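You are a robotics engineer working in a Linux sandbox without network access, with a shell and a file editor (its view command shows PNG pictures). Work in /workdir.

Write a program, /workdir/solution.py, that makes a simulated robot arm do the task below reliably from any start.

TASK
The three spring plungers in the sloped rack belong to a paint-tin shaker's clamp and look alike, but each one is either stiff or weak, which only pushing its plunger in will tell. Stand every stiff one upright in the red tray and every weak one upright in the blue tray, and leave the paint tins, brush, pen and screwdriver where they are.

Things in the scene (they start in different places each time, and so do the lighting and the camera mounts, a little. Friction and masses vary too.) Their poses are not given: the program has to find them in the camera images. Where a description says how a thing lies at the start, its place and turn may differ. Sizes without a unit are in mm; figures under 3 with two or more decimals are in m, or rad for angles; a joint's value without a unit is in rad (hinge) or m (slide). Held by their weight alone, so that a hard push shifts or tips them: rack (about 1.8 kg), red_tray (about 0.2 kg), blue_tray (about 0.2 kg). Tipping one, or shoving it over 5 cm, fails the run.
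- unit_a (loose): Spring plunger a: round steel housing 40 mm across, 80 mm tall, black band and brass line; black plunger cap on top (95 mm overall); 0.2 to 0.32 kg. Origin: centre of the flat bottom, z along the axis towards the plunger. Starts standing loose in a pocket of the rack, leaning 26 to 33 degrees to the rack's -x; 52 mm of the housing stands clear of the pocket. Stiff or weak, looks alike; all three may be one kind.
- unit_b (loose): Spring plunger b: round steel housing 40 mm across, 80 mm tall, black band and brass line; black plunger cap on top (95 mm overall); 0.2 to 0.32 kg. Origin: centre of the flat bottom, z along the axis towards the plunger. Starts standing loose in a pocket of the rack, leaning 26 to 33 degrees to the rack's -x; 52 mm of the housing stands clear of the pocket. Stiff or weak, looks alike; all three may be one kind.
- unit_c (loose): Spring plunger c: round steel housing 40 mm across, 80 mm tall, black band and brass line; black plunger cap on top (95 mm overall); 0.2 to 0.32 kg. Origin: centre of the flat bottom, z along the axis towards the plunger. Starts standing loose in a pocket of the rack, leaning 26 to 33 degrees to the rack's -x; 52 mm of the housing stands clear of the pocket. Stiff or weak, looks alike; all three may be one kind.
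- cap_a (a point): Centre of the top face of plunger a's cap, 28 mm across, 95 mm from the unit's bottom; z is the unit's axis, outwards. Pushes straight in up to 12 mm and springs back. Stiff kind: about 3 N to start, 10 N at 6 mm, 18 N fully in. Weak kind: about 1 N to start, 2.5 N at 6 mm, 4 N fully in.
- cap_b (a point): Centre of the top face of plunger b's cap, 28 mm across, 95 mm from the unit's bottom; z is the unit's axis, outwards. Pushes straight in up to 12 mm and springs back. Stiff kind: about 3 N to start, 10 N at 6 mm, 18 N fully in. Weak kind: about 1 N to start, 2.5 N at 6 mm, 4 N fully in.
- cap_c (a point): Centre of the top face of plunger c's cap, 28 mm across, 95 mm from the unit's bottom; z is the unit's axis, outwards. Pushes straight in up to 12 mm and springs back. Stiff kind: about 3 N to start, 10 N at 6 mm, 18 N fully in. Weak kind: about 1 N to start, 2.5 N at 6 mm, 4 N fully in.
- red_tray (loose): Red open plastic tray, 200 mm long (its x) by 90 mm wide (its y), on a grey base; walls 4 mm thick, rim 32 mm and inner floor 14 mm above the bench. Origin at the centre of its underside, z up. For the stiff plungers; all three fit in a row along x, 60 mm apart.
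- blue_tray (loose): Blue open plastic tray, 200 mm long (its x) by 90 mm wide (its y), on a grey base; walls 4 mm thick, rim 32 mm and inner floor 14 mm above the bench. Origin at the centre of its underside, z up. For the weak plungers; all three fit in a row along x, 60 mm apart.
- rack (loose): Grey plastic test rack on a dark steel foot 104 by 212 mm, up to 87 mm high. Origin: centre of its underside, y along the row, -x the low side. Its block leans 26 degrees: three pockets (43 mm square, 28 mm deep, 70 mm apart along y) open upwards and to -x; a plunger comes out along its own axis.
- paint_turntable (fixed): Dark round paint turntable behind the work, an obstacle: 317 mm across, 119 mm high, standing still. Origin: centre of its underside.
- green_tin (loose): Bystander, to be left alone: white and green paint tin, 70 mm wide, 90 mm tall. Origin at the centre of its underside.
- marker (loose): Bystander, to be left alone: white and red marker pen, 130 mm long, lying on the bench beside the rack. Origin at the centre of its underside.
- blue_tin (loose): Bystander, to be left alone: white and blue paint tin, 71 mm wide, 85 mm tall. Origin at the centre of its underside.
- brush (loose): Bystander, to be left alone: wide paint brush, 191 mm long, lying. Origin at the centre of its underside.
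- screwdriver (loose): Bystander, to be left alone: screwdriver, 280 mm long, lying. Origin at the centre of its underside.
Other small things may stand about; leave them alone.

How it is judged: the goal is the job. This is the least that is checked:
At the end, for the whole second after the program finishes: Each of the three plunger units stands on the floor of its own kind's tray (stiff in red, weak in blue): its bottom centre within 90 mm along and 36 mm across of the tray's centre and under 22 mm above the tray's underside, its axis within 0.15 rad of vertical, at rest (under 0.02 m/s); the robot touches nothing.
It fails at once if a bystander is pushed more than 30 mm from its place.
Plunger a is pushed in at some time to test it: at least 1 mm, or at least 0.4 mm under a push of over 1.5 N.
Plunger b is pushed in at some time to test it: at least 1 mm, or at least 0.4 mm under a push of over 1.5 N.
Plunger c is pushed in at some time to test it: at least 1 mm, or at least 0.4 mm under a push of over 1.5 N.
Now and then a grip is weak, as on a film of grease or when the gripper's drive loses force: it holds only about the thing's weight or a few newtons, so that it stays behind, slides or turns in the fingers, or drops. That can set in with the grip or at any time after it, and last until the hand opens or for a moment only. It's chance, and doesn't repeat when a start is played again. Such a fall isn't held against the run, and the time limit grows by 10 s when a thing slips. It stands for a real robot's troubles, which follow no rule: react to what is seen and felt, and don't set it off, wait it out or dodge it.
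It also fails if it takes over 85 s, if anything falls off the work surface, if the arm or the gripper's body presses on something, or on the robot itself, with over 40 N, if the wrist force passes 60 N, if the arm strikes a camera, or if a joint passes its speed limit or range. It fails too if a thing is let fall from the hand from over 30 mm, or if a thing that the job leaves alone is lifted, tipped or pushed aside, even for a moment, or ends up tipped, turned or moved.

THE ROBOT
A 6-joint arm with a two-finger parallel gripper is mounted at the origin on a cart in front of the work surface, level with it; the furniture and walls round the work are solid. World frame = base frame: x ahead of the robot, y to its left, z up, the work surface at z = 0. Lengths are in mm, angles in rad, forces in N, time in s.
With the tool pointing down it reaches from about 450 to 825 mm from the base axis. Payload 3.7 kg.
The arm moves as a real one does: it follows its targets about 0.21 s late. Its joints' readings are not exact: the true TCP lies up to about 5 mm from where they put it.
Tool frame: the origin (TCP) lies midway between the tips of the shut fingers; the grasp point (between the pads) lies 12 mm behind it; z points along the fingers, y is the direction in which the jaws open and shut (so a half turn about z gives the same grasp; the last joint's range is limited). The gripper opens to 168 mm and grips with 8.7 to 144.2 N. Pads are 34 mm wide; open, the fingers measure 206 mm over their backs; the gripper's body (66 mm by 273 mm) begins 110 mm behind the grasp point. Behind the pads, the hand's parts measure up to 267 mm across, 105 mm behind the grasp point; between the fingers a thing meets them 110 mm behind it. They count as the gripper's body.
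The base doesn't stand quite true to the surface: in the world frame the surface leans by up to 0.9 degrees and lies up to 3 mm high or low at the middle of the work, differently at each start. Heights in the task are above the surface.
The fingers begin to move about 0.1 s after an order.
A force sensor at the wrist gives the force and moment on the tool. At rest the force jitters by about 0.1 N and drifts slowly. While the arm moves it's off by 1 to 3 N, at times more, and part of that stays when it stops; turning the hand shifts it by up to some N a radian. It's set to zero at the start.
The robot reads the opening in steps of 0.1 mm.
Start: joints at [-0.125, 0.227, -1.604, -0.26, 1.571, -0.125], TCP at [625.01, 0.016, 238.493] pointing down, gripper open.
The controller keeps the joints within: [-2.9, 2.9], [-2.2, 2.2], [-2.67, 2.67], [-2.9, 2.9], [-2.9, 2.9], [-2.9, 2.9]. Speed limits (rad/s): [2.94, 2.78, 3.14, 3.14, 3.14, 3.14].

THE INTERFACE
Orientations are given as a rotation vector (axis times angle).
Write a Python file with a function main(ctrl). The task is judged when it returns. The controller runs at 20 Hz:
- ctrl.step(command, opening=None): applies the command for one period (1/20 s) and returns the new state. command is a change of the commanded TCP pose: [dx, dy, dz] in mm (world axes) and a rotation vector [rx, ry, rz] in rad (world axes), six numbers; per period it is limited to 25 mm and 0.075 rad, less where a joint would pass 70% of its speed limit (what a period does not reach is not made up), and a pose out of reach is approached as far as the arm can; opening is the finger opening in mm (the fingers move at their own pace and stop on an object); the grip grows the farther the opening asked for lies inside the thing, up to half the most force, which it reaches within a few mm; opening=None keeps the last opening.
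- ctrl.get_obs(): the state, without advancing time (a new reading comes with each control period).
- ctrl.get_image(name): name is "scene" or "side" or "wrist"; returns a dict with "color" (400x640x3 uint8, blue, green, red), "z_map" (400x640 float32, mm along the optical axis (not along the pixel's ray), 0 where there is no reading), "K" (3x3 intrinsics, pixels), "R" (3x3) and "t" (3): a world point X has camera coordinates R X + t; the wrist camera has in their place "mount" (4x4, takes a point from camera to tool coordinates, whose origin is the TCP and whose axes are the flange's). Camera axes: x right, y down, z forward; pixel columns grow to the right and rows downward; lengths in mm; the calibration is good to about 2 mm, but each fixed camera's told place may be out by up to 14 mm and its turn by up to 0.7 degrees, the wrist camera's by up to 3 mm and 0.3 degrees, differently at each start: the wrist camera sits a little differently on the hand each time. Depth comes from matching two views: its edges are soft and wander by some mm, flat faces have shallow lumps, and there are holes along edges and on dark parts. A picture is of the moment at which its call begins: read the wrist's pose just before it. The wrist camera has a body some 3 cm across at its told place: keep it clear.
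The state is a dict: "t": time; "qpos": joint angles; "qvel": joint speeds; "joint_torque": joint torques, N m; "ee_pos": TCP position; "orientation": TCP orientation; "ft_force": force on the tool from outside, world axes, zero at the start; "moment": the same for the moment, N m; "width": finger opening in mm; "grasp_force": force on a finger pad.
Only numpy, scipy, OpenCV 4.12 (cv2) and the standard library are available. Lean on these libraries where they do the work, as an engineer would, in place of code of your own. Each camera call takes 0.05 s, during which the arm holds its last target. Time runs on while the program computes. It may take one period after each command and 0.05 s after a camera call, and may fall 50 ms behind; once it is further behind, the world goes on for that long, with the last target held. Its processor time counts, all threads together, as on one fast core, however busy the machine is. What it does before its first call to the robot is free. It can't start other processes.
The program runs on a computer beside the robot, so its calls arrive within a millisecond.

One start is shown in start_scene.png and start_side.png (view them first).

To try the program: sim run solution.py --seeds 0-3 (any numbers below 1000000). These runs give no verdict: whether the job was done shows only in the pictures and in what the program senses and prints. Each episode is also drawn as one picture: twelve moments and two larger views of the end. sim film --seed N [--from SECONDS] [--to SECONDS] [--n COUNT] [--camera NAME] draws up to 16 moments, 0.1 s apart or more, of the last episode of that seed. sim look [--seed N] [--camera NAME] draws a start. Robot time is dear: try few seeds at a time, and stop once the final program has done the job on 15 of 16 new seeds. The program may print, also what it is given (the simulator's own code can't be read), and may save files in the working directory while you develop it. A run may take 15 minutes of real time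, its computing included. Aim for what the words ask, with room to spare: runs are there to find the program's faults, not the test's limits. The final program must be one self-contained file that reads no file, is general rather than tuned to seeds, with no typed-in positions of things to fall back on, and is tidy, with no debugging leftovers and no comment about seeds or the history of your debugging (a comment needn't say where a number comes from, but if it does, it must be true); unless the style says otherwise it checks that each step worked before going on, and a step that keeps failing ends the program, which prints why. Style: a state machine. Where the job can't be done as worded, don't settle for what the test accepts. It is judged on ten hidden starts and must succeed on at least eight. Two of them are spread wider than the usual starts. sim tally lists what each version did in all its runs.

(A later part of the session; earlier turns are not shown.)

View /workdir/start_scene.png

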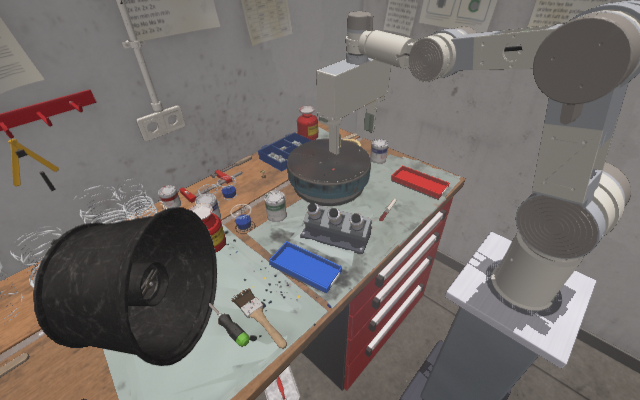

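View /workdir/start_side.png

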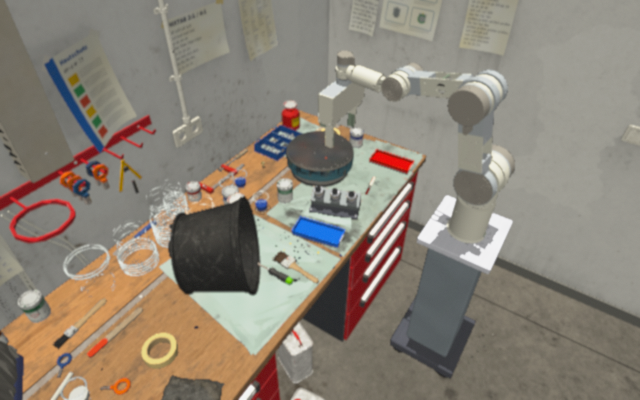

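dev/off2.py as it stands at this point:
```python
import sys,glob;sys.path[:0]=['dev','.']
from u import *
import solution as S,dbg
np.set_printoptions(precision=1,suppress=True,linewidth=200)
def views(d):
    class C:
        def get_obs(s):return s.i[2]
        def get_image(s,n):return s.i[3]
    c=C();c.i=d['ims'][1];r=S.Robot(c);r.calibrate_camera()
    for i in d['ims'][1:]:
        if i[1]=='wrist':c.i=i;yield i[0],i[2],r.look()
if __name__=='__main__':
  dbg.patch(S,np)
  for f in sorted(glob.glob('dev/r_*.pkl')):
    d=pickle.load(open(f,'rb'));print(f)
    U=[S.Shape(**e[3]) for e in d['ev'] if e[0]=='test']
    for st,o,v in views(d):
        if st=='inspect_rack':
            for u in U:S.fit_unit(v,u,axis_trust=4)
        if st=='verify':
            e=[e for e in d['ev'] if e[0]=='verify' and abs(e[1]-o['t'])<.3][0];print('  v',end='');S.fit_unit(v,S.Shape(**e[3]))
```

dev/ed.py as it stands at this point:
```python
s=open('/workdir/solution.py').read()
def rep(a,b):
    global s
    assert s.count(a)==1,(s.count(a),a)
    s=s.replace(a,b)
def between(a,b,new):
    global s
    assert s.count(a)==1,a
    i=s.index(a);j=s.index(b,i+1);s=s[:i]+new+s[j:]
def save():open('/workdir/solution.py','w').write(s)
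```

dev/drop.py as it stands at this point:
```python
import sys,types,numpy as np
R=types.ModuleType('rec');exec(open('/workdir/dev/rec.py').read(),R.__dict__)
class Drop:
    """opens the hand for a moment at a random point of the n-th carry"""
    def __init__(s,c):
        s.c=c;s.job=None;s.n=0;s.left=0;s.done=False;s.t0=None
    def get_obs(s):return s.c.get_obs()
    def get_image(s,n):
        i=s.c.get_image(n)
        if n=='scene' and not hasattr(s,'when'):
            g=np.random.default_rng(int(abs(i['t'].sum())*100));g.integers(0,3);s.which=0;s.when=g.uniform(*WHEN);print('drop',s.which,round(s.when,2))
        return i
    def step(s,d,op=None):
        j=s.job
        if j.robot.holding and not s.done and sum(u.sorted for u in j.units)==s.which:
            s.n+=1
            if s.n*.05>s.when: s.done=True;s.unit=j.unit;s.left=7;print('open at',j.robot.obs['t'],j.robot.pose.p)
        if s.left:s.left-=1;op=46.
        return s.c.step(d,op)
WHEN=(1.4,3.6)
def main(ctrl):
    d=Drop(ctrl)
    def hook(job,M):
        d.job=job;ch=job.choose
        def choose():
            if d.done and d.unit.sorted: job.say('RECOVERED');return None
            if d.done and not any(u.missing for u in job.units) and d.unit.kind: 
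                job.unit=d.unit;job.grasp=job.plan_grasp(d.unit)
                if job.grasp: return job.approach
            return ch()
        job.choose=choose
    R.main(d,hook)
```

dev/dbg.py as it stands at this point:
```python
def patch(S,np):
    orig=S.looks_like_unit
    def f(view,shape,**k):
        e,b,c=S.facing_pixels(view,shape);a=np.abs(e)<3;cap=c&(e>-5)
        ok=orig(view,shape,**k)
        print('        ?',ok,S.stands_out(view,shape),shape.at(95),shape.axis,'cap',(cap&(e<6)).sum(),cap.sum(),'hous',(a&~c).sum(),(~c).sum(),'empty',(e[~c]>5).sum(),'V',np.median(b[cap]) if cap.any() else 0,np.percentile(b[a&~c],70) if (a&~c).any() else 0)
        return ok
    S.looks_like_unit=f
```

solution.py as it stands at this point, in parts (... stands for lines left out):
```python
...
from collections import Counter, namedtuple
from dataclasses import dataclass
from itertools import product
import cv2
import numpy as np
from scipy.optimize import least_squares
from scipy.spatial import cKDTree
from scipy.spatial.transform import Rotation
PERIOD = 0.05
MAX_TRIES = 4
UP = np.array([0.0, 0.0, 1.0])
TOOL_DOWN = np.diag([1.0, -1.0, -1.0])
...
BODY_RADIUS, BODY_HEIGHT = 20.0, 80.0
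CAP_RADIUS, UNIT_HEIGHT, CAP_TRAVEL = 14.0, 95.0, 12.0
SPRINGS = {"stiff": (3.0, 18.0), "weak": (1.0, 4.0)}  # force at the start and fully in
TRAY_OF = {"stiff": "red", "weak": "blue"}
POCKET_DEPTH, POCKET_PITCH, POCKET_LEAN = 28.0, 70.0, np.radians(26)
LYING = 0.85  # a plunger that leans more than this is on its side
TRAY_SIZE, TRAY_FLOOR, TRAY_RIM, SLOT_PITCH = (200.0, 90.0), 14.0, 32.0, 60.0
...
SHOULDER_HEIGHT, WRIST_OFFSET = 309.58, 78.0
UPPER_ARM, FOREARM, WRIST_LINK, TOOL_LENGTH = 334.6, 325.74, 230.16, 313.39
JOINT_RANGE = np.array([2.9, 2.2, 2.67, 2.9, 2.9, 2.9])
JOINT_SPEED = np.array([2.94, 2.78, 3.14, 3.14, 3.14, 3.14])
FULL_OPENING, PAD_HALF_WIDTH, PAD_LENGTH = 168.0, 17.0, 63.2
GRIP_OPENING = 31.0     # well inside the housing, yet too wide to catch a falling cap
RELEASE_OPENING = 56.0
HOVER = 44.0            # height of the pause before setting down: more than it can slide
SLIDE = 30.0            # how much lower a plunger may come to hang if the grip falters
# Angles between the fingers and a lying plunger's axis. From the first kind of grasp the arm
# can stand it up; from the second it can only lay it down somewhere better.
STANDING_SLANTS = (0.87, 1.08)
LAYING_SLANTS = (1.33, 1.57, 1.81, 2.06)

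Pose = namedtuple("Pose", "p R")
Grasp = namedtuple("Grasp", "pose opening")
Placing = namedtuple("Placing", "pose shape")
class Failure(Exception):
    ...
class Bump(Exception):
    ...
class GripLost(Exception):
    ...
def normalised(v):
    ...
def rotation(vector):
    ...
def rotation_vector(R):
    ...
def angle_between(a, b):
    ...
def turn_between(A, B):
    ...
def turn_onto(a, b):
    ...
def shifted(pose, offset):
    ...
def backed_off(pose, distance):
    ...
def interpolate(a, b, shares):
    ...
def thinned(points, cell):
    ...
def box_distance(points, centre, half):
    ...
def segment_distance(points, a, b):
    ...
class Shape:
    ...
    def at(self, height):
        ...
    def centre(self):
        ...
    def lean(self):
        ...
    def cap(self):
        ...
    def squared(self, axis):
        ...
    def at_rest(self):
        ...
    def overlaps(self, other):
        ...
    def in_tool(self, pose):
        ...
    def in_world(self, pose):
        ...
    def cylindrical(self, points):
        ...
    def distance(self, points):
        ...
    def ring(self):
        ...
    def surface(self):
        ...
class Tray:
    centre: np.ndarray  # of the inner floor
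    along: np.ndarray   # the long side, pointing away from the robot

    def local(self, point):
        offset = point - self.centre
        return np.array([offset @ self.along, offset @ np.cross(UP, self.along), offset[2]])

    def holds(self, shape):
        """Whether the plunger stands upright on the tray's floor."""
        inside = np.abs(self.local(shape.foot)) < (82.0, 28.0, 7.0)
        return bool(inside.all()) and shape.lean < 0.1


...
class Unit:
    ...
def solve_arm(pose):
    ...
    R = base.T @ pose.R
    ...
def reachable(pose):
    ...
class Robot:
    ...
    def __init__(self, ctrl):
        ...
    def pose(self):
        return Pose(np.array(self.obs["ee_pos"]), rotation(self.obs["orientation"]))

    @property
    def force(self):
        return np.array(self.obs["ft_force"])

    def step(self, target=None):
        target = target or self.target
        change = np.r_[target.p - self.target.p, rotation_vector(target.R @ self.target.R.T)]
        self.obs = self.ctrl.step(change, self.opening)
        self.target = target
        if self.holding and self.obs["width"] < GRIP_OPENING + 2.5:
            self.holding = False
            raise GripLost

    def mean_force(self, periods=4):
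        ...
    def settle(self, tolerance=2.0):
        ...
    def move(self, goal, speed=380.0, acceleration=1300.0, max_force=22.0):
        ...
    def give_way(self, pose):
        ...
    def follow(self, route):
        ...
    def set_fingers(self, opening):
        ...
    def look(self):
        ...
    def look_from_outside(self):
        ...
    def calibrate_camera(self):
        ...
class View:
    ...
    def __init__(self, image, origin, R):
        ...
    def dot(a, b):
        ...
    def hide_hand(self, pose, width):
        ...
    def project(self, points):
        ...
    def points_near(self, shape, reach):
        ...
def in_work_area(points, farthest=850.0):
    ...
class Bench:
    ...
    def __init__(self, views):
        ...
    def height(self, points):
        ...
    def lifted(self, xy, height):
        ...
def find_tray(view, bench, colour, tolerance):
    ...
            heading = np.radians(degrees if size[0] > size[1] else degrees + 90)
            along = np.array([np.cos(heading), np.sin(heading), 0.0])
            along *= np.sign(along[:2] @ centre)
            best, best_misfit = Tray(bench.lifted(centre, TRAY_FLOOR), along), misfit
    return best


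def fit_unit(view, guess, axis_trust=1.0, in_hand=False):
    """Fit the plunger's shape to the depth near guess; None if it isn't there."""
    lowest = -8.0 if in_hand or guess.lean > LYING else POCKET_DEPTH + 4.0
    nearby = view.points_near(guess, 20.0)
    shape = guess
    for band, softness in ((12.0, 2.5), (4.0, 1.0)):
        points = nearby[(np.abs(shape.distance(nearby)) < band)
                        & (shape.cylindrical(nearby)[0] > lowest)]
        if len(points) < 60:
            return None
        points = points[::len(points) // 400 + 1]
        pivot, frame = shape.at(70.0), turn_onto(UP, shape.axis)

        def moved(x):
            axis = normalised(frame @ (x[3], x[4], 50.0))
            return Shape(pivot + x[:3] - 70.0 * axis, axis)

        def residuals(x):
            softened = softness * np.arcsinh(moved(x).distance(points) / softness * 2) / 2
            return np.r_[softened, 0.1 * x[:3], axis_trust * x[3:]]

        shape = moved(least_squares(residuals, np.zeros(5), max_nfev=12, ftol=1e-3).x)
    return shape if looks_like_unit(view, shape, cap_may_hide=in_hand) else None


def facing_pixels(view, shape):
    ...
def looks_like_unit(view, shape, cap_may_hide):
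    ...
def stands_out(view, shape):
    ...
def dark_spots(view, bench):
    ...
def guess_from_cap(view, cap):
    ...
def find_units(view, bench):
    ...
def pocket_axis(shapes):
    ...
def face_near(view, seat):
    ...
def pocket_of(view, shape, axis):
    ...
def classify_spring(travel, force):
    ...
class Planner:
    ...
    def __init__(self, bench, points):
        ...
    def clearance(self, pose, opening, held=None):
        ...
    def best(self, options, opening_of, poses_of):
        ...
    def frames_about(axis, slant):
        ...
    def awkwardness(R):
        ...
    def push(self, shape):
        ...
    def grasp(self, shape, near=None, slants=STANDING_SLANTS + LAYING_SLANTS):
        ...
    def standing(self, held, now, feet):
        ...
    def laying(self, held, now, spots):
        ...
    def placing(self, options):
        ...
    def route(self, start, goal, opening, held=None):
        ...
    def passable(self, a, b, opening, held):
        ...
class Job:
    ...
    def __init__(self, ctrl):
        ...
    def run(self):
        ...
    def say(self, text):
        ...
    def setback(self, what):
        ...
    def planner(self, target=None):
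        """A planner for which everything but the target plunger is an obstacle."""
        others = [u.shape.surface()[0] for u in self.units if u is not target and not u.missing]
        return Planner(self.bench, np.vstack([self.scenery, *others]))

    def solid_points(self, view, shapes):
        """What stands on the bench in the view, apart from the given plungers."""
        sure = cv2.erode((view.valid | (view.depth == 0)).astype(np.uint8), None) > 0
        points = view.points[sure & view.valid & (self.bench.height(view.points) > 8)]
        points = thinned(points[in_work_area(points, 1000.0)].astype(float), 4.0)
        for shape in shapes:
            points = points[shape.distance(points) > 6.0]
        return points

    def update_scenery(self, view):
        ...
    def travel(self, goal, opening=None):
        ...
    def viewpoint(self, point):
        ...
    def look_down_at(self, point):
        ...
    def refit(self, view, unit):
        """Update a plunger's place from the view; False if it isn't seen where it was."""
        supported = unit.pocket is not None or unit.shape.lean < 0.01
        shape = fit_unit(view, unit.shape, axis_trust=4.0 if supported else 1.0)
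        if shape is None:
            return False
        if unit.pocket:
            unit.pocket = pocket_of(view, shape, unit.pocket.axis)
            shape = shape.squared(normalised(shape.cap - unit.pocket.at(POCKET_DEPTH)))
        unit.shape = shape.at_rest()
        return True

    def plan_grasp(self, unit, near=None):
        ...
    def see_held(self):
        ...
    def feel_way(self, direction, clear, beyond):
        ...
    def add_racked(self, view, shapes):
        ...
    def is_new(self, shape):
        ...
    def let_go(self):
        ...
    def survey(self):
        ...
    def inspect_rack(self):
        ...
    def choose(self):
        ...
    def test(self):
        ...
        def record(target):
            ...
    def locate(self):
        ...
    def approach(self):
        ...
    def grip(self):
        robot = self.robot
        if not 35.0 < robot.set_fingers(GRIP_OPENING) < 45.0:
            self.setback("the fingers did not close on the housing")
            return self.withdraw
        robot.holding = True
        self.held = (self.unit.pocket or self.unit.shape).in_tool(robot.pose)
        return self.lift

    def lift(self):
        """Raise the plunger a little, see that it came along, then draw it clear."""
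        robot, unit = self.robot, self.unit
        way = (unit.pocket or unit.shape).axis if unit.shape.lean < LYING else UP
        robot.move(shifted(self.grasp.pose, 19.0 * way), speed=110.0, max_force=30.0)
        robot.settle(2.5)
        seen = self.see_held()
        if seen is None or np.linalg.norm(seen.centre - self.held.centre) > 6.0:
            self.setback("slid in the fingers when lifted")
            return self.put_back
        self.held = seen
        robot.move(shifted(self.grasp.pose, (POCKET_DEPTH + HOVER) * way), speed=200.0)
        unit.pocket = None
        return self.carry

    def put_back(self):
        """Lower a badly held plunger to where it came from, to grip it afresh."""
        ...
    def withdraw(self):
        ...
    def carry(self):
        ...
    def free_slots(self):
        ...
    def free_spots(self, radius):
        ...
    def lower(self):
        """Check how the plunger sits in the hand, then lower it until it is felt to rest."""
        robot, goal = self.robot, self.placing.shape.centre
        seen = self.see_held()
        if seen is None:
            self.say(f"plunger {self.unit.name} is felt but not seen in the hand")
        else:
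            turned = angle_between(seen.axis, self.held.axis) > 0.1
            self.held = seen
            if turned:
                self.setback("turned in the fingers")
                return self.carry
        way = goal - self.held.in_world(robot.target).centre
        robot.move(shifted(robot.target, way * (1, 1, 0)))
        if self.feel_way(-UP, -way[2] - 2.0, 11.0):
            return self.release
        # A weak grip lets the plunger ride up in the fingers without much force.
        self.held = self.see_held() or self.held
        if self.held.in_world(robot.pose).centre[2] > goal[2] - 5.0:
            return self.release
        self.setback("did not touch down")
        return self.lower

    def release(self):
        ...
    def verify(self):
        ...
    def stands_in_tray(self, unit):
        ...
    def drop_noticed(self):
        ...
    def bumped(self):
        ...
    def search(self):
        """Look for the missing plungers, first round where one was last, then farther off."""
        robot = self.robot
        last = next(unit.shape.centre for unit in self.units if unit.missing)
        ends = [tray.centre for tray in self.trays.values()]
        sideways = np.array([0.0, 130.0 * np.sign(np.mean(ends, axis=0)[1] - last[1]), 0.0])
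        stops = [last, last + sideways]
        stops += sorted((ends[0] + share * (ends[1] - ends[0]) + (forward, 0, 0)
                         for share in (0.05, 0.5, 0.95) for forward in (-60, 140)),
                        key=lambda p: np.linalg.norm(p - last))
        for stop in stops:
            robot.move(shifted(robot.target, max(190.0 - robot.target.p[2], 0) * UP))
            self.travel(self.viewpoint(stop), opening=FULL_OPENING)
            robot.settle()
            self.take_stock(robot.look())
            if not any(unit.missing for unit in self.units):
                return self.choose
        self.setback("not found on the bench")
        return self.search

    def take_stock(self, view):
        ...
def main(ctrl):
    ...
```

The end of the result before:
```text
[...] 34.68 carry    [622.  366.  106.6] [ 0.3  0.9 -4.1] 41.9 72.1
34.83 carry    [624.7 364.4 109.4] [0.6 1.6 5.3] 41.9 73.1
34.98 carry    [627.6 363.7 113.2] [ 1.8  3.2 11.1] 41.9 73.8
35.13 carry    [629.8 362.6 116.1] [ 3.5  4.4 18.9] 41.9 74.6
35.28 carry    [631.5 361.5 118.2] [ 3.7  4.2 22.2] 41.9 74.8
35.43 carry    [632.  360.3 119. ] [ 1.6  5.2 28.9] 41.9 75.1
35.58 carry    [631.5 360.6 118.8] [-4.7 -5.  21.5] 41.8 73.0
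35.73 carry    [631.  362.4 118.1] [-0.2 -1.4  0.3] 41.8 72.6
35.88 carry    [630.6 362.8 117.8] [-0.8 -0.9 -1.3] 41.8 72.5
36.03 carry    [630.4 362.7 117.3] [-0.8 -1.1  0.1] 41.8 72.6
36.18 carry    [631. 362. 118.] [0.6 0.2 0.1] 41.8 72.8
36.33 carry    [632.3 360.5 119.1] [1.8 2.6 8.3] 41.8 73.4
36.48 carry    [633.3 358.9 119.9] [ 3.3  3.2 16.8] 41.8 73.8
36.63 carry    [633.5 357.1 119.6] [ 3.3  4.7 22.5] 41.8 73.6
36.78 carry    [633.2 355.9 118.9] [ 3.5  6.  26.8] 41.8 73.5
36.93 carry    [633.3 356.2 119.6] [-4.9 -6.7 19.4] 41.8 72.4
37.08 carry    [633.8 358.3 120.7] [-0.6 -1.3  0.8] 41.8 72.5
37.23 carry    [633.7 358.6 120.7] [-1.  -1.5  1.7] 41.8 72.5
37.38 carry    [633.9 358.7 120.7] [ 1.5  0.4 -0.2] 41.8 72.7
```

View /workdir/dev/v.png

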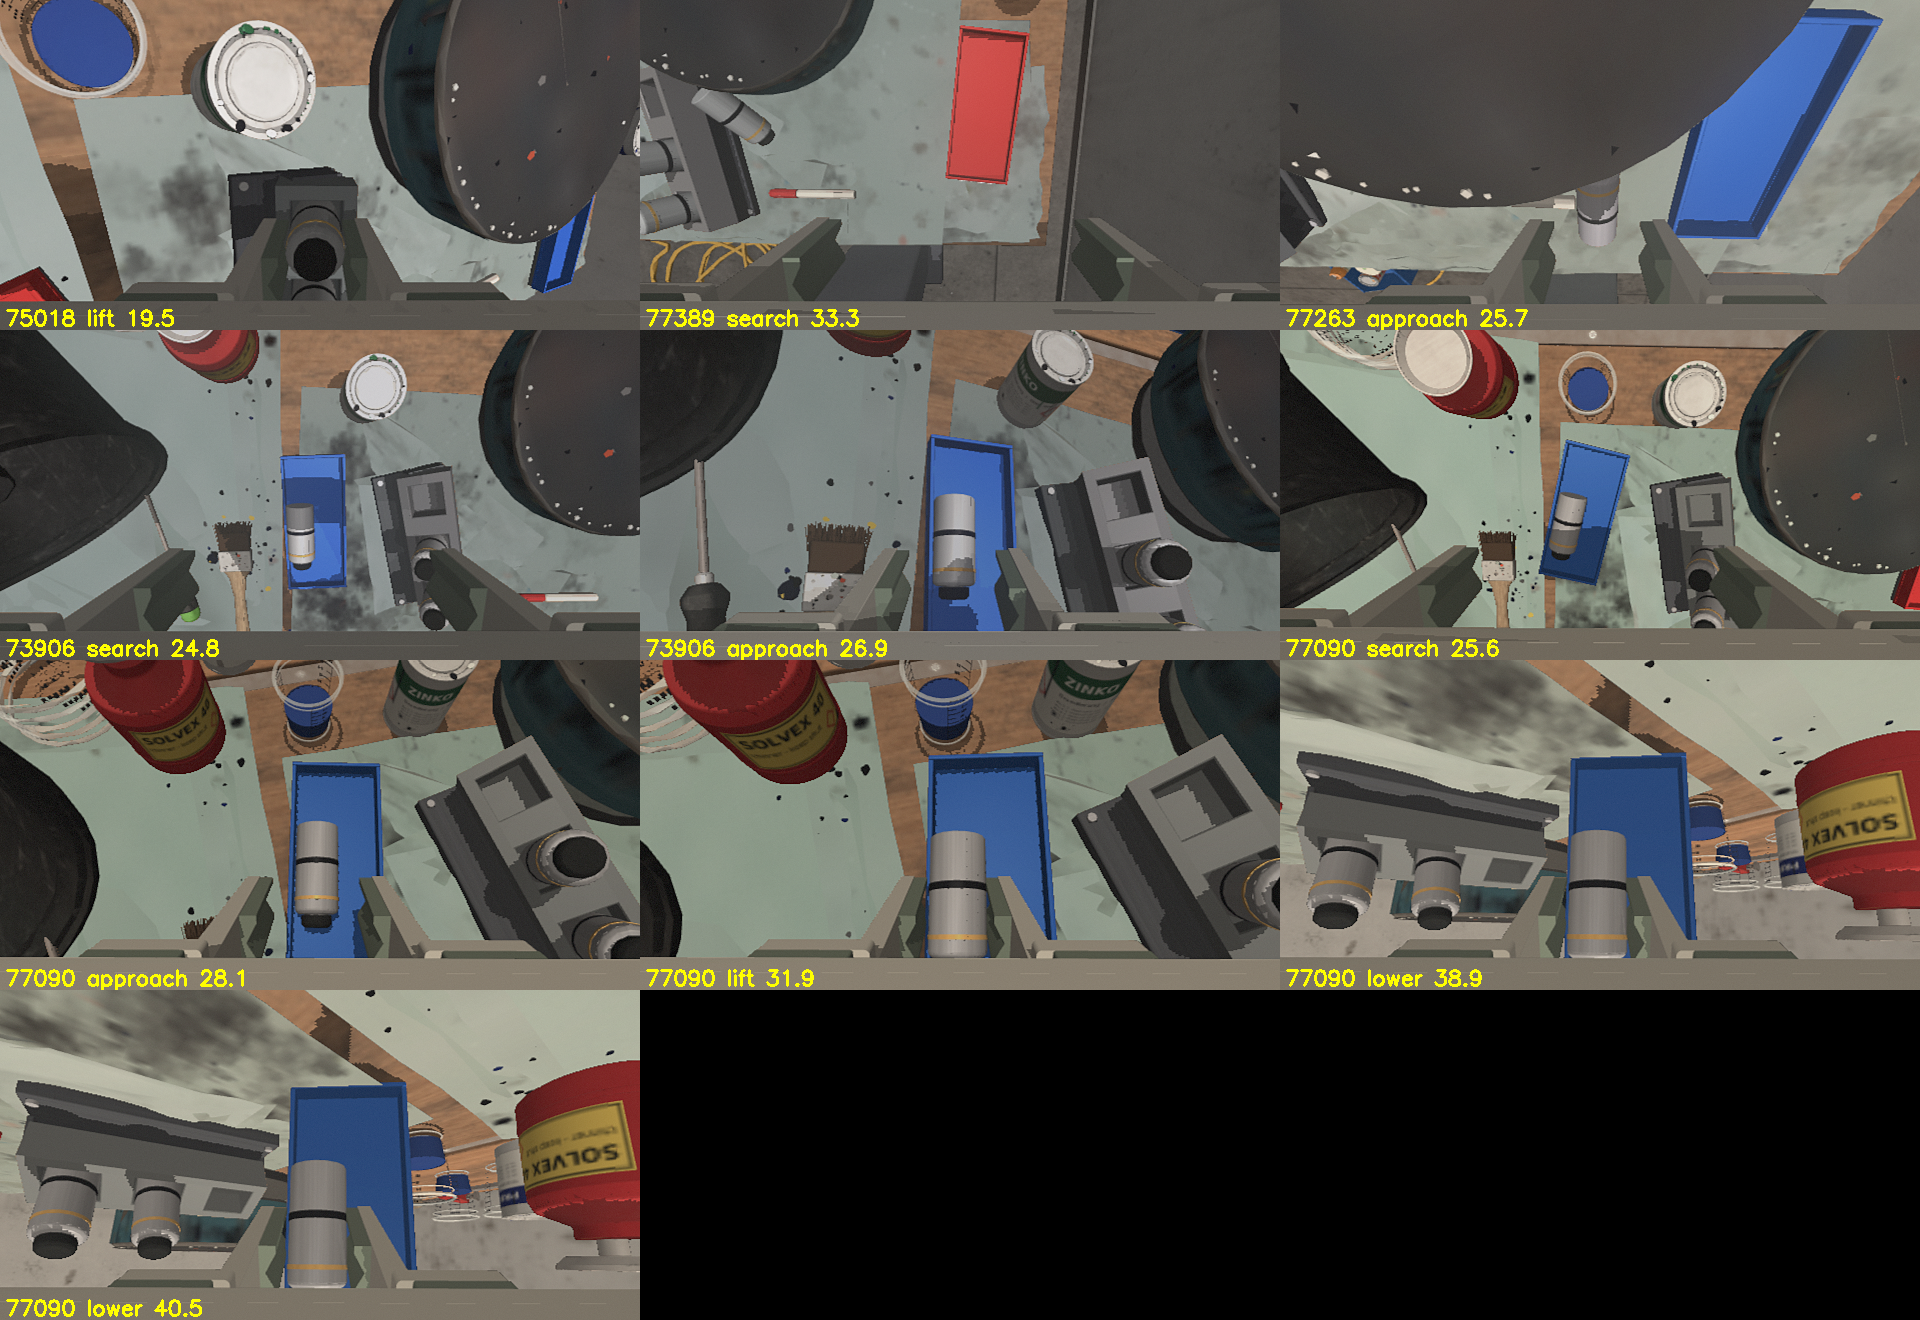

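```bash
cd /workdir; python3 - <<'E'
import sys;sys.path[:0]=['dev','.']
from off2 import *
np.set_printoptions(precision=2)
d=pickle.load(open('dev/r_77090.pkl','rb'))
for o in d['log']:
    if 34.6<o['t']<35.5 and int(o['t']*20)%3==0:
        p=S.Pose(o['ee_pos'],S.rotation(o['orientation']));q,A=S.solve_arm(p);F=p.R.T@o['ft_force'];M=p.R.T@o['moment']
        print(q,[((a-p.p)@p.R).round() for a in A],A[2].round(),F,M)
for k in(75979,77263):
    d=pickle.load(open(f'dev/r_{k}.pkl','rb'));Q=np.array([o['qpos'] for o in d['log']]);print(Q.min(0),Q.max(0))
d=pickle.load(open('dev/r_75018.pkl','rb'));print([(round(o['t'],2),round(o['grasp_force'],1)) for o in d['log'] if 24.1<o['t']<25.2])
E
sim film --seed 17 --from 34.5 --to 35.5 --n 2 --camera side;sim film --seed 17 --from 35.4 --to 35.5 --n 1 --camera scene
```

View /workdir/pics/film_29_17.png

```text
[ 0.72  0.79 -1.4  -0.51  0.83 -0.47] [array([-641., -341., -186.]), array([-533.,  -88., -377.]), array([-231.,  -54., -261.]), array([   0.,   -0., -313.])] [379. 332. 359.] [ 2.47 -2.16  2.61] [ 2.28  1.63 -0.06]
[ 0.73  0.8  -1.39 -0.51  0.77 -0.61] [array([-584., -433., -187.]), array([-518., -159., -367.]), array([-220.,  -88., -257.]), array([  -0.,    0., -313.])] [375. 338. 352.] [-1.26  3.28 -4.33] [0.1  1.64 0.43]
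[ 0.75  0.81 -1.4  -0.52  0.71 -0.75] [array([-516., -511., -193.]), array([-493., -223., -361.]), array([-203., -120., -254.]), array([   0.,    0., -313.])] [370. 342. 344.] [-3.85  7.25 -8.34] [-1.38  1.13  0.72]
[ 0.76  0.82 -1.42 -0.57  0.66 -0.9 ] [array([-442., -574., -204.]), array([-461., -278., -359.]), array([-181., -150., -252.]), array([  -0.,    0., -313.])] [363. 343. 333.] [ -9.44  11.98 -12.52] [-2.62  0.07  0.92]
[ 0.77  0.84 -1.45 -0.62  0.61 -1.04] [array([-366., -621., -217.]), array([-424., -324., -359.]), array([-156., -175., -250.]), array([   0.,   -0., -313.])] [355. 342. 320.] [-13.92  12.27 -13.48] [-3.17 -1.08  0.93]
[ 0.77  0.85 -1.48 -0.67  0.58 -1.14] [array([-312., -645., -227.]), array([-397., -350., -360.]), array([-136., -191., -248.]), array([  -0.,    0., -313.])] [349. 341. 309.] [-19.75  11.93 -18.26] [-3.44 -2.83  0.85]
[-1.15 -0.18 -2.21 -1.23  1.14 -1.95] [ 0.6   0.76 -1.25  0.21  2.65  0.8 ]
[-0.97 -0.3  -2.08 -0.67  1.18 -2.36] [ 0.62  0.73 -0.92  0.29  2.54  0.79]
[(24.12, 0.0), (24.18, 0.0), (24.23, 0.0), (24.27, 0.0), (24.32, 72.2), (24.38, 71.9), (24.43, 71.9), (24.48, 71.9), (24.52, 40.4), (24.57, 12.0), (24.62, 10.0), (24.68, 9.8), (24.73, 9.8), (24.77, 9.8), (24.82, 9.8), (24.88, 9.8), (24.93, 9.8), (24.98, 9.8), (25.02, 9.8), (25.12, 9.8), (25.18, 9.8)]
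picture: /workdir/pics/part_2_17.png
picture: /workdir/pics/part_3_17.png
```

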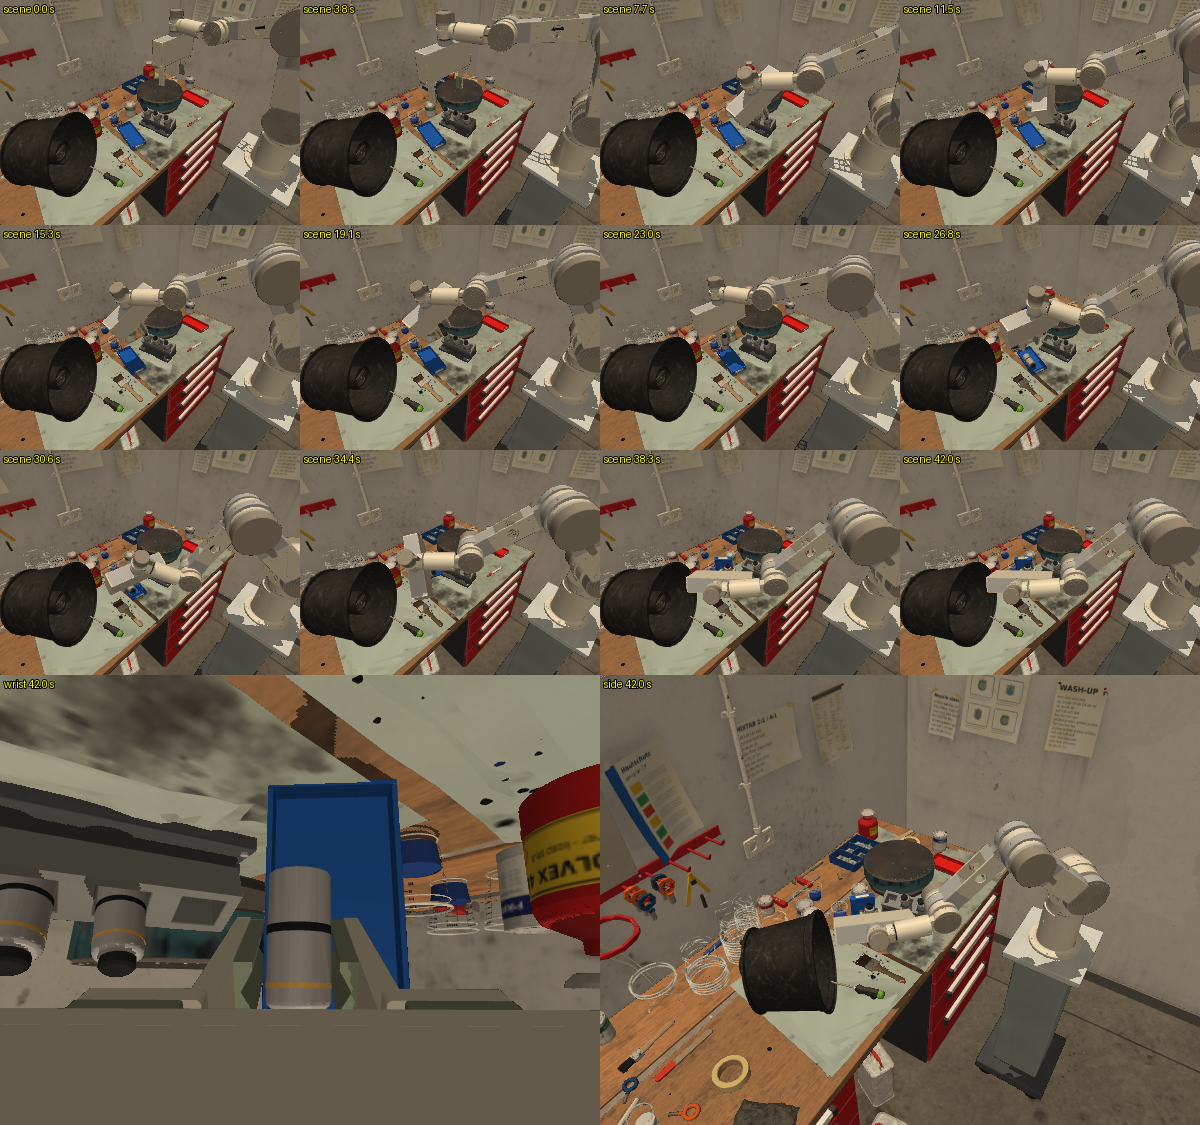

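```bash
cd /workdir; python3 - <<'E'
import sys;sys.path[:0]=['dev','.']
from off2 import *
d=pickle.load(open('dev/r_77090.pkl','rb'));V=list(views(d));sc=d['scenery']
allw=np.vstack([v[2].points[v[2].valid] for v in V]);raw=cloud(d['ims'][0][3]).reshape(-1,3)
L=[top(P,(380,850),(100,800),(10,360),1.3,1) for P in(sc,allw,raw,V[4][2].points[V[4][2].depth>0])]
b=S.Bench([v[2] for v in V[2:5]])
for o in d['log']:
    if 34.6<o['t']<35.5 and int(o['t']*20)%3==0:
        p=S.Pose(o['ee_pos'],S.rotation(o['orientation']))
        print(o['t'],[round(S.Planner(b,P).clearance(p,42),1) for P in (sc,allw.astype(float))], p.p+p.R@[0,137,-122],p.p+p.R@[0,-137,-122],p.p+p.R@[0,137,-209])
        for I in L:
            for s in(1,-1):
                c=p.p+p.R@[0,s*137,-122];cv2.circle(I,(int((800-c[1])*1.3),int((850-c[0])*1.3)),3,(255,255,255),-1)
cv2.imwrite('dev/v.png',grid(L,2))
for e in d['ev'][:9]:
    o=[o for o in d['log'] if o['t']<=e[1]+.01][-1:] 
    if o:print(e[0],e[1],o[0]['ee_pos'],o[0]['qpos'])
E
```

View /workdir/dev/v.png

```text
34.6833 [10.0, np.float64(-10.9)] [686.5 413.3 271.7] [462.3 455.2 120. ] [652.6 462.  335.4]
34.8333 [10.0, np.float64(-8.6)] [690.4 437.2 264.5] [456.  435.4 122.6] [653.7 488.4 324.4]
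34.9833 [10.0, np.float64(-4.8)] [691.1 459.4 256.3] [452.6 416.6 128.3] [651.3 512.3 312.7]
35.1333 [10.0, np.float64(-5.0)] [688.4 478.4 245.7] [450.9 398.3 135.1] [645.5 532.4 298.7]
35.2833 [10.0, np.float64(-5.5)] [683.4 494.1 233.9] [450.8 381.7 142.6] [637.5 548.5 283.9]
35.4333 [10.0, np.float64(-4.4)] [678.2 503.3 224.2] [451.1 370.4 147.7] [630.1 557.9 271.9]
inspect_rack 4.5 [581.4 324.3 271.8] [ 0.4  0.3 -1.4 -0.1  1.6  0.4]
test 6.7 [490.8 225.5 177.3] [ 0.5  0.2 -1.8 -0.3  1.1  0.6]
test 10.1 [493.9 206.2 139.3] [ 0.5  0.2 -1.9 -0.4  1.1  0.6]
test 14.0 [564.6 215.9 137.4] [ 0.5  0.4 -1.7 -0.4  1.1 -0.2]
approach 18.1 [631.5 229.8 139.4] [ 0.4  0.6 -1.4 -0.3  1.1  0.5]
grip 20.4 [637.8 206.2  87.8] [ 0.4  0.6 -1.5 -0.5  1.1  0.5]
lift 20.8 [637.7 205.9  87.4] [ 0.4  0.6 -1.5 -0.5  1.1  0.5]
carry 21.9 [634.1 223.9 124.8] [ 0.4  0.6 -1.5 -0.4  1.1  0.5]
```

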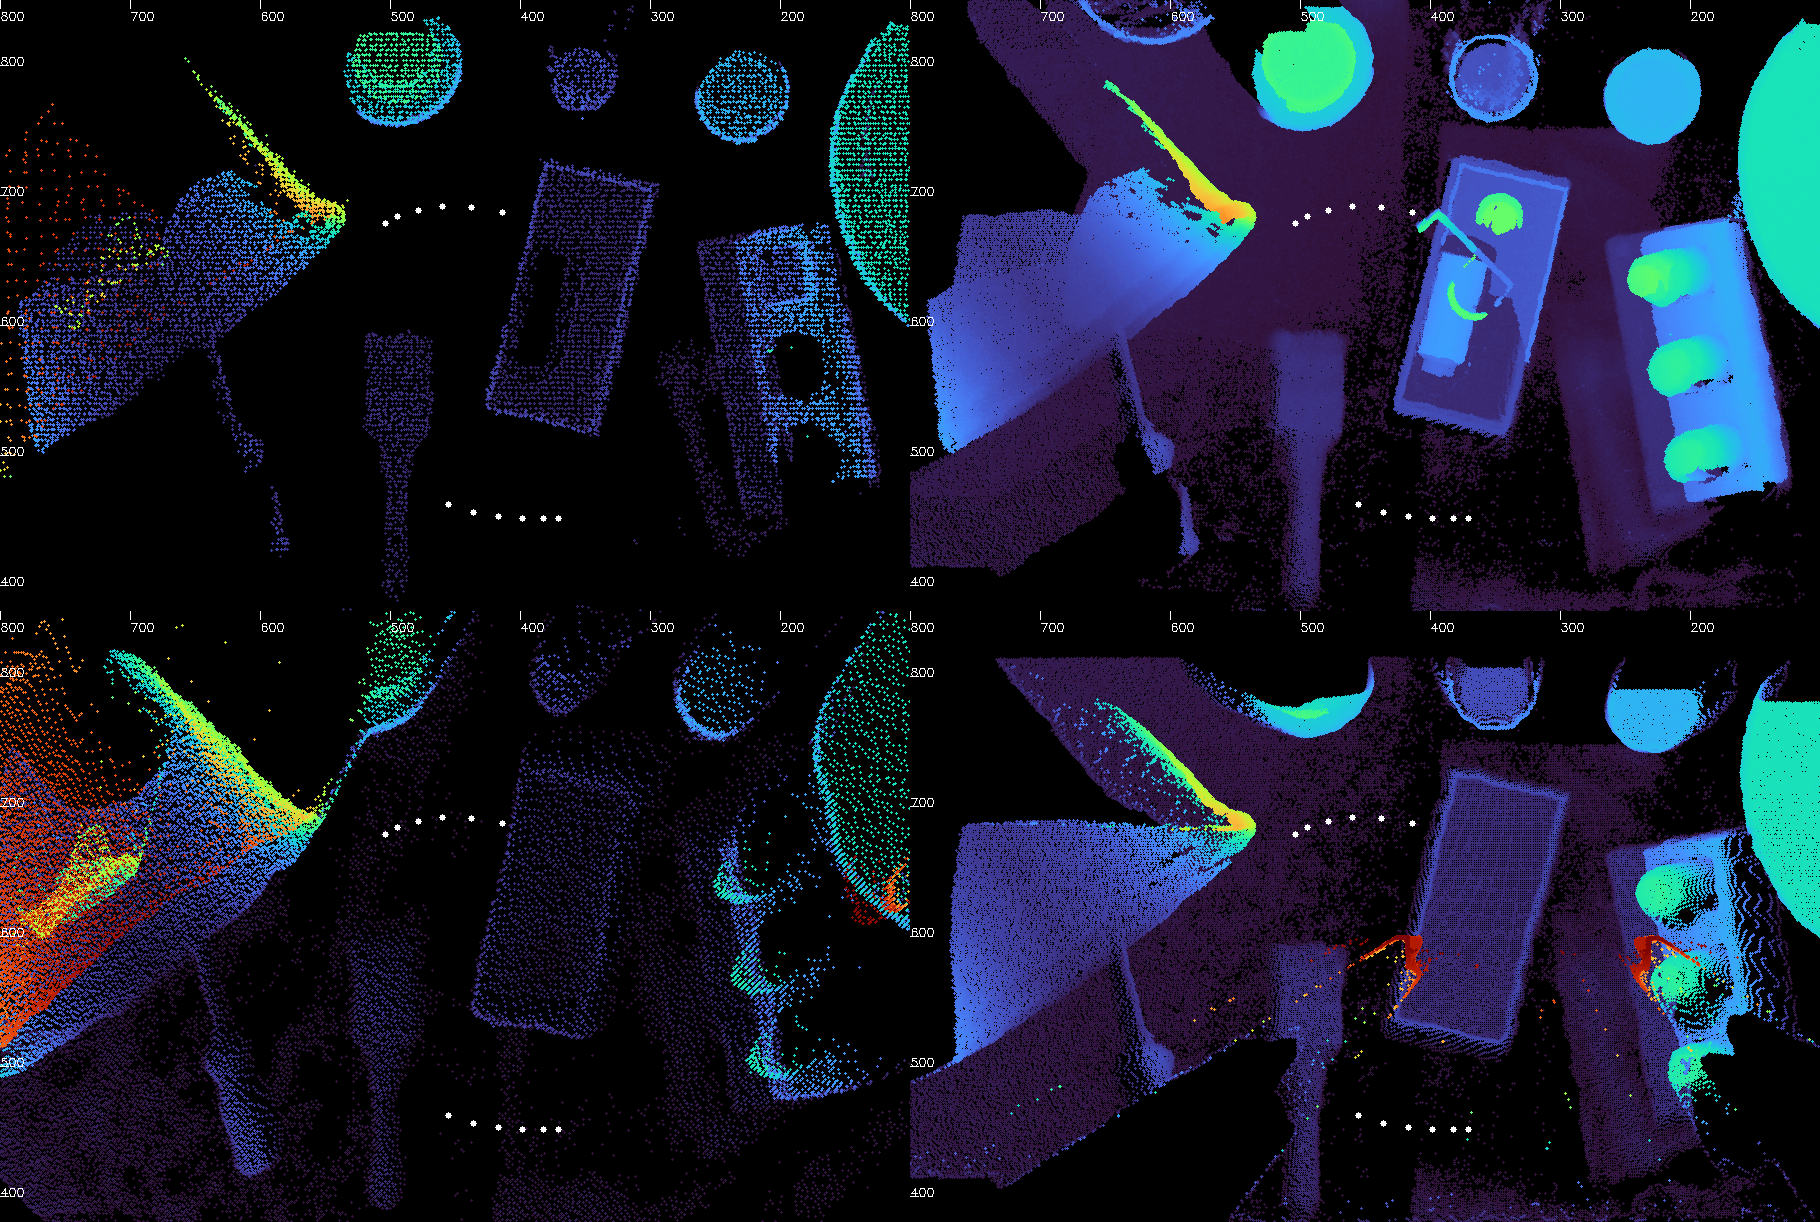

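```bash
cd /workdir; python3 - <<'E'
import sys;sys.path.insert(0,'dev')
from ed import *
rep('''    def holds(self, shape):''','''    def walls(self):
        """Points on the walls, which are too thin to show well in the depth."""
        x, y = np.meshgrid(*(np.arange(-size / 2, size / 2 + 1, 2.5) for size in TRAY_SIZE))
        wall = (np.abs(x) > TRAY_SIZE[0] / 2 - 4) | (np.abs(y) > TRAY_SIZE[1] / 2 - 4)
        outline = np.outer(x[wall], self.along) + np.outer(y[wall], np.cross(UP, self.along))
        return self.centre + outline + (TRAY_RIM - TRAY_FLOOR) * UP

    def holds(self, shape):''')
rep('''        return Planner(self.bench, np.vstack([self.scenery, *others]))''','''        walls = [tray.walls() for tray in self.trays.values()]
        return Planner(self.bench, np.vstack([self.scenery, *walls, *others]))''')
rep('''            points = points[shape.distance(points) > 6.0]
''','''            exposed = (shape.lean < LYING) & (shape.cylindrical(points)[0] > POCKET_DEPTH + 10)
            points = points[shape.distance(points) > np.where(exposed, 16.0, 6.0)]
''')
rep("HOVER = 44.0            # height of the pause before setting down: more than it can slide","HOVER = 38.0            # height of the pause before setting down: as far as it can slide")
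rep('''        if not 35.0 < robot.set_fingers(GRIP_OPENING) < 45.0:
''','''        widest = 2 * BODY_RADIUS + 1.0
        width = robot.set_fingers(GRIP_OPENING)
        for _ in range(3):
            if width > widest and self.unit.pocket is None:  # a tray's wall is caught as well
                robot.set_fingers(self.grasp.opening)
                robot.move(shifted(robot.target, 2.0 * UP))
                robot.settle(1.2)
                self.grasp = Grasp(robot.target, self.grasp.opening)
                width = robot.set_fingers(GRIP_OPENING)
        if not 35.0 < width <= widest:
''')
rep('''        self.held = seen
        robot.move(shifted(self.grasp.pose, (POCKET_DEPTH + HOVER) * way), speed=200.0)
''','''        self.held = seen
        if robot.grips_firmly:
            robot.move(shifted(self.grasp.pose, (POCKET_DEPTH + HOVER + 4.0) * way), speed=200.0)
        if not robot.grips_firmly:
            self.setback("the grip went weak")
            return self.put_back
''')
rep('''    def step(self, target=None):''','''    @property
    def grips_firmly(self):
        return self.obs["grasp_force"] > 25.0

    def step(self, target=None):''')
rep("def fit_unit(view, guess, axis_trust=1.0, in_hand=False):","def fit_unit(view, guess, axis_trust=1.0, in_hand=False, cap_may_hide=False):")
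rep("looks_like_unit(view, shape, cap_may_hide=in_hand)","looks_like_unit(view, shape, cap_may_hide or in_hand)")
rep("axis_trust=4.0 if supported else 1.0)","axis_trust=4.0 if supported else 1.0,\n                         cap_may_hide=unit.shape.lean > LYING and not unit.missing)")
between("        sideways = np.array","        for stop in stops",'''        middle = np.mean(ends, axis=0)
        stops = [np.r_[min(last[0], middle[0]), last[1:]]]
        stops.append(stops[0] + (-70.0, 130.0 * np.sign(middle[1] - last[1]), 0.0))
        stops += sorted((ends[0] + share * (ends[1] - ends[0]) + (forward, 0, 0)
                         for share in (0.05, 0.5, 0.95) for forward in (-60, 140)),
                        key=lambda p: np.linalg.norm(p - last))
''')
save()
E
sed -i 's/def f(view,shape,\*\*k)/def f(view,shape,*k)/; s/orig(view,shape,\*\*k)/orig(view,shape,*k)/' dev/dbg.py
OMP_NUM_THREADS=1 python3 dev/off5.py 73906 77090 | grep -v view; sim run dev/drop.py --seeds 15,17,18,19
```

```text
73906 353.15533447265625
  0.1 s  plunger 2 found, leaning 90 degrees
 grasp Shape(foot=array([589.4, 396.9,  36.9]), axis=array([-1., -0.,  0.])) (62.0, array([550.7, 393.9,  30.8]), np.float64(61.8794418741289)) 0.023532094999999975
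    slot Shape(foot=array([619.7, 375.8,  19.5]), axis=array([0., 0., 1.])) 0.03 True
    spot Shape(foot=array([493.6,  48. ,   0.8]), axis=array([0., 0., 1.])) 0.13 True
    lay None 0.07 None
77090 358.3146697998047
  0.1 s  plunger 2 found, leaning 90 degrees
 grasp Shape(foot=array([652.1, 374.2,  40.5]), axis=array([-1. ,  0.2, -0. ])) (62.0, array([613.8, 383. ,  31.6]), np.float64(61.879441874128915)) 0.019647278999999962
    slot Shape(foot=array([620.7, 361.4,  22.7]), axis=array([0., 0., 1.])) 0.06 True
    spot Shape(foot=array([490.1,   6.9,   4. ]), axis=array([0., 0., 1.])) 0.05 True
    lay None 0.03 None
seed 15: ran (25.36 s, 0.46 s of it while the program computed)
  peaks (forces smoothed over 0.04 s; joint_speed as a share of its limit): {'wrist_N': 22.13, 'joint_speed': 0.28}
  printed:
    drop 0 3.51
      9.8 s  plunger 1 is weak: 3.1 N at 8.4 mm
     12.9 s  plunger 2 is weak: 3.4 N at 8.4 mm
     16.1 s  plunger 3 is weak: 3.3 N at 8.4 mm
    open at 22.1583 [619.  374.4  78. ]
     24.0 s  plunger 3 stands in the blue tray
     24.0 s  RECOVERED
    rec 73906 cam [-1.1 -4.  -2.6]
seed 17: ran (59.88 s, 0.78 s of it while the program computed)
  peaks (forces smoothed over 0.04 s; joint_speed as a share of its limit): {'wrist_N': 9.06, 'joint_speed': 0.49}
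  printed:
    drop 0 2.14
      9.9 s  plunger 1 is stiff: 8.8 N at 5.4 mm
     13.3 s  plunger 2 is stiff: 8.3 N at 4.7 mm
     16.9 s  plunger 3 is weak: 3.1 N at 7.7 mm
    open at 21.75 [679.4 346.2 112.6]
     22.0 s  plunger 3: turned in the fingers
     22.5 s  plunger 3: slipped out of the fingers
     24.5 s  plunger 3 found, leaning 91 degrees
     33.1 s  plunger 3: the fingers did not close on the housing
     41.8 s  plunger 3: the fingers did not close on the housing
     50.1 s  plunger 3: the fingers did not close on the housing
     58.6 s  plunger 3: the fingers did not close on the housing
     58.6 s  gave up: plunger 3: the fingers did not close on the housing (4 times)
    rec 77090 cam [ 0.9 -1.6 -2.8]
seed 18: stopped at 85.00 s: out of time (85.0 s, 4.88 s of it while the program computed)
  peaks (forces smoothed over 0.04 s; joint_speed as a share of its limit): {'wrist_N': 26.63, 'joint_speed': 0.35}
  printed:
    drop 0 2.48
     10.6 s  plunger 1 is stiff: 8.2 N at 4.2 mm
     14.1 s  plunger 2 is weak: 3.3 N at 7.7 mm
     17.6 s  plunger 3 is stiff: 7.8 N at 3.9 mm
    open at 22.8667 [636.4 211.4 218.9]
     23.5 s  plunger 3: slipped out of the fingers
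     25.0 s  plunger 3 found, leaning 92 degrees
     39.2 s  plunger 1 stands in the red tray
     51.9 s  plunger 2 stands in the blue tray
     51.9 s  plunger 3: no room for the fingers
     54.5 s  plunger 3: no room for the fingers
     67.0 s  plunger 1: not yet standing in its tray
     68.6 s  plunger 1 found, leaning 75 degrees
     83.2 s  plunger 1 stands in the red tray
     83.2 s  plunger 3: no room for the fingers
    rec 76552 cam [-2.6 -0.9 -3.3]
seed 19: ran (27.69 s, 0.49 s of it while the program computed)
  peaks (forces smoothed over 0.04 s; joint_speed as a share of its limit): {'wrist_N': 16.29, 'joint_speed': 0.29}
  printed:
    drop 0 2.72
     10.1 s  plunger 1 is weak: 3.1 N at 8.4 mm
     13.1 s  plunger 2 is stiff: 8.5 N at 4.7 mm
     16.1 s  plunger 3 is stiff: 8.6 N at 5.2 mm
    open at 21.45 [541.5 444.8  98.9]
     23.3 s  plunger 3: not yet standing in its tray
     26.3 s  RECOVERED
    rec 76206 cam [-1.4 -3.  -0.5]
seed 15 drawn, picture: /workdir/pics/film_33_15.png
seed 17 drawn, picture: /workdir/pics/film_33_17.png
seed 18 drawn, picture: /workdir/pics/film_33_18.png
seed 19 drawn, picture: /workdir/pics/film_33_19.png
4 run
```

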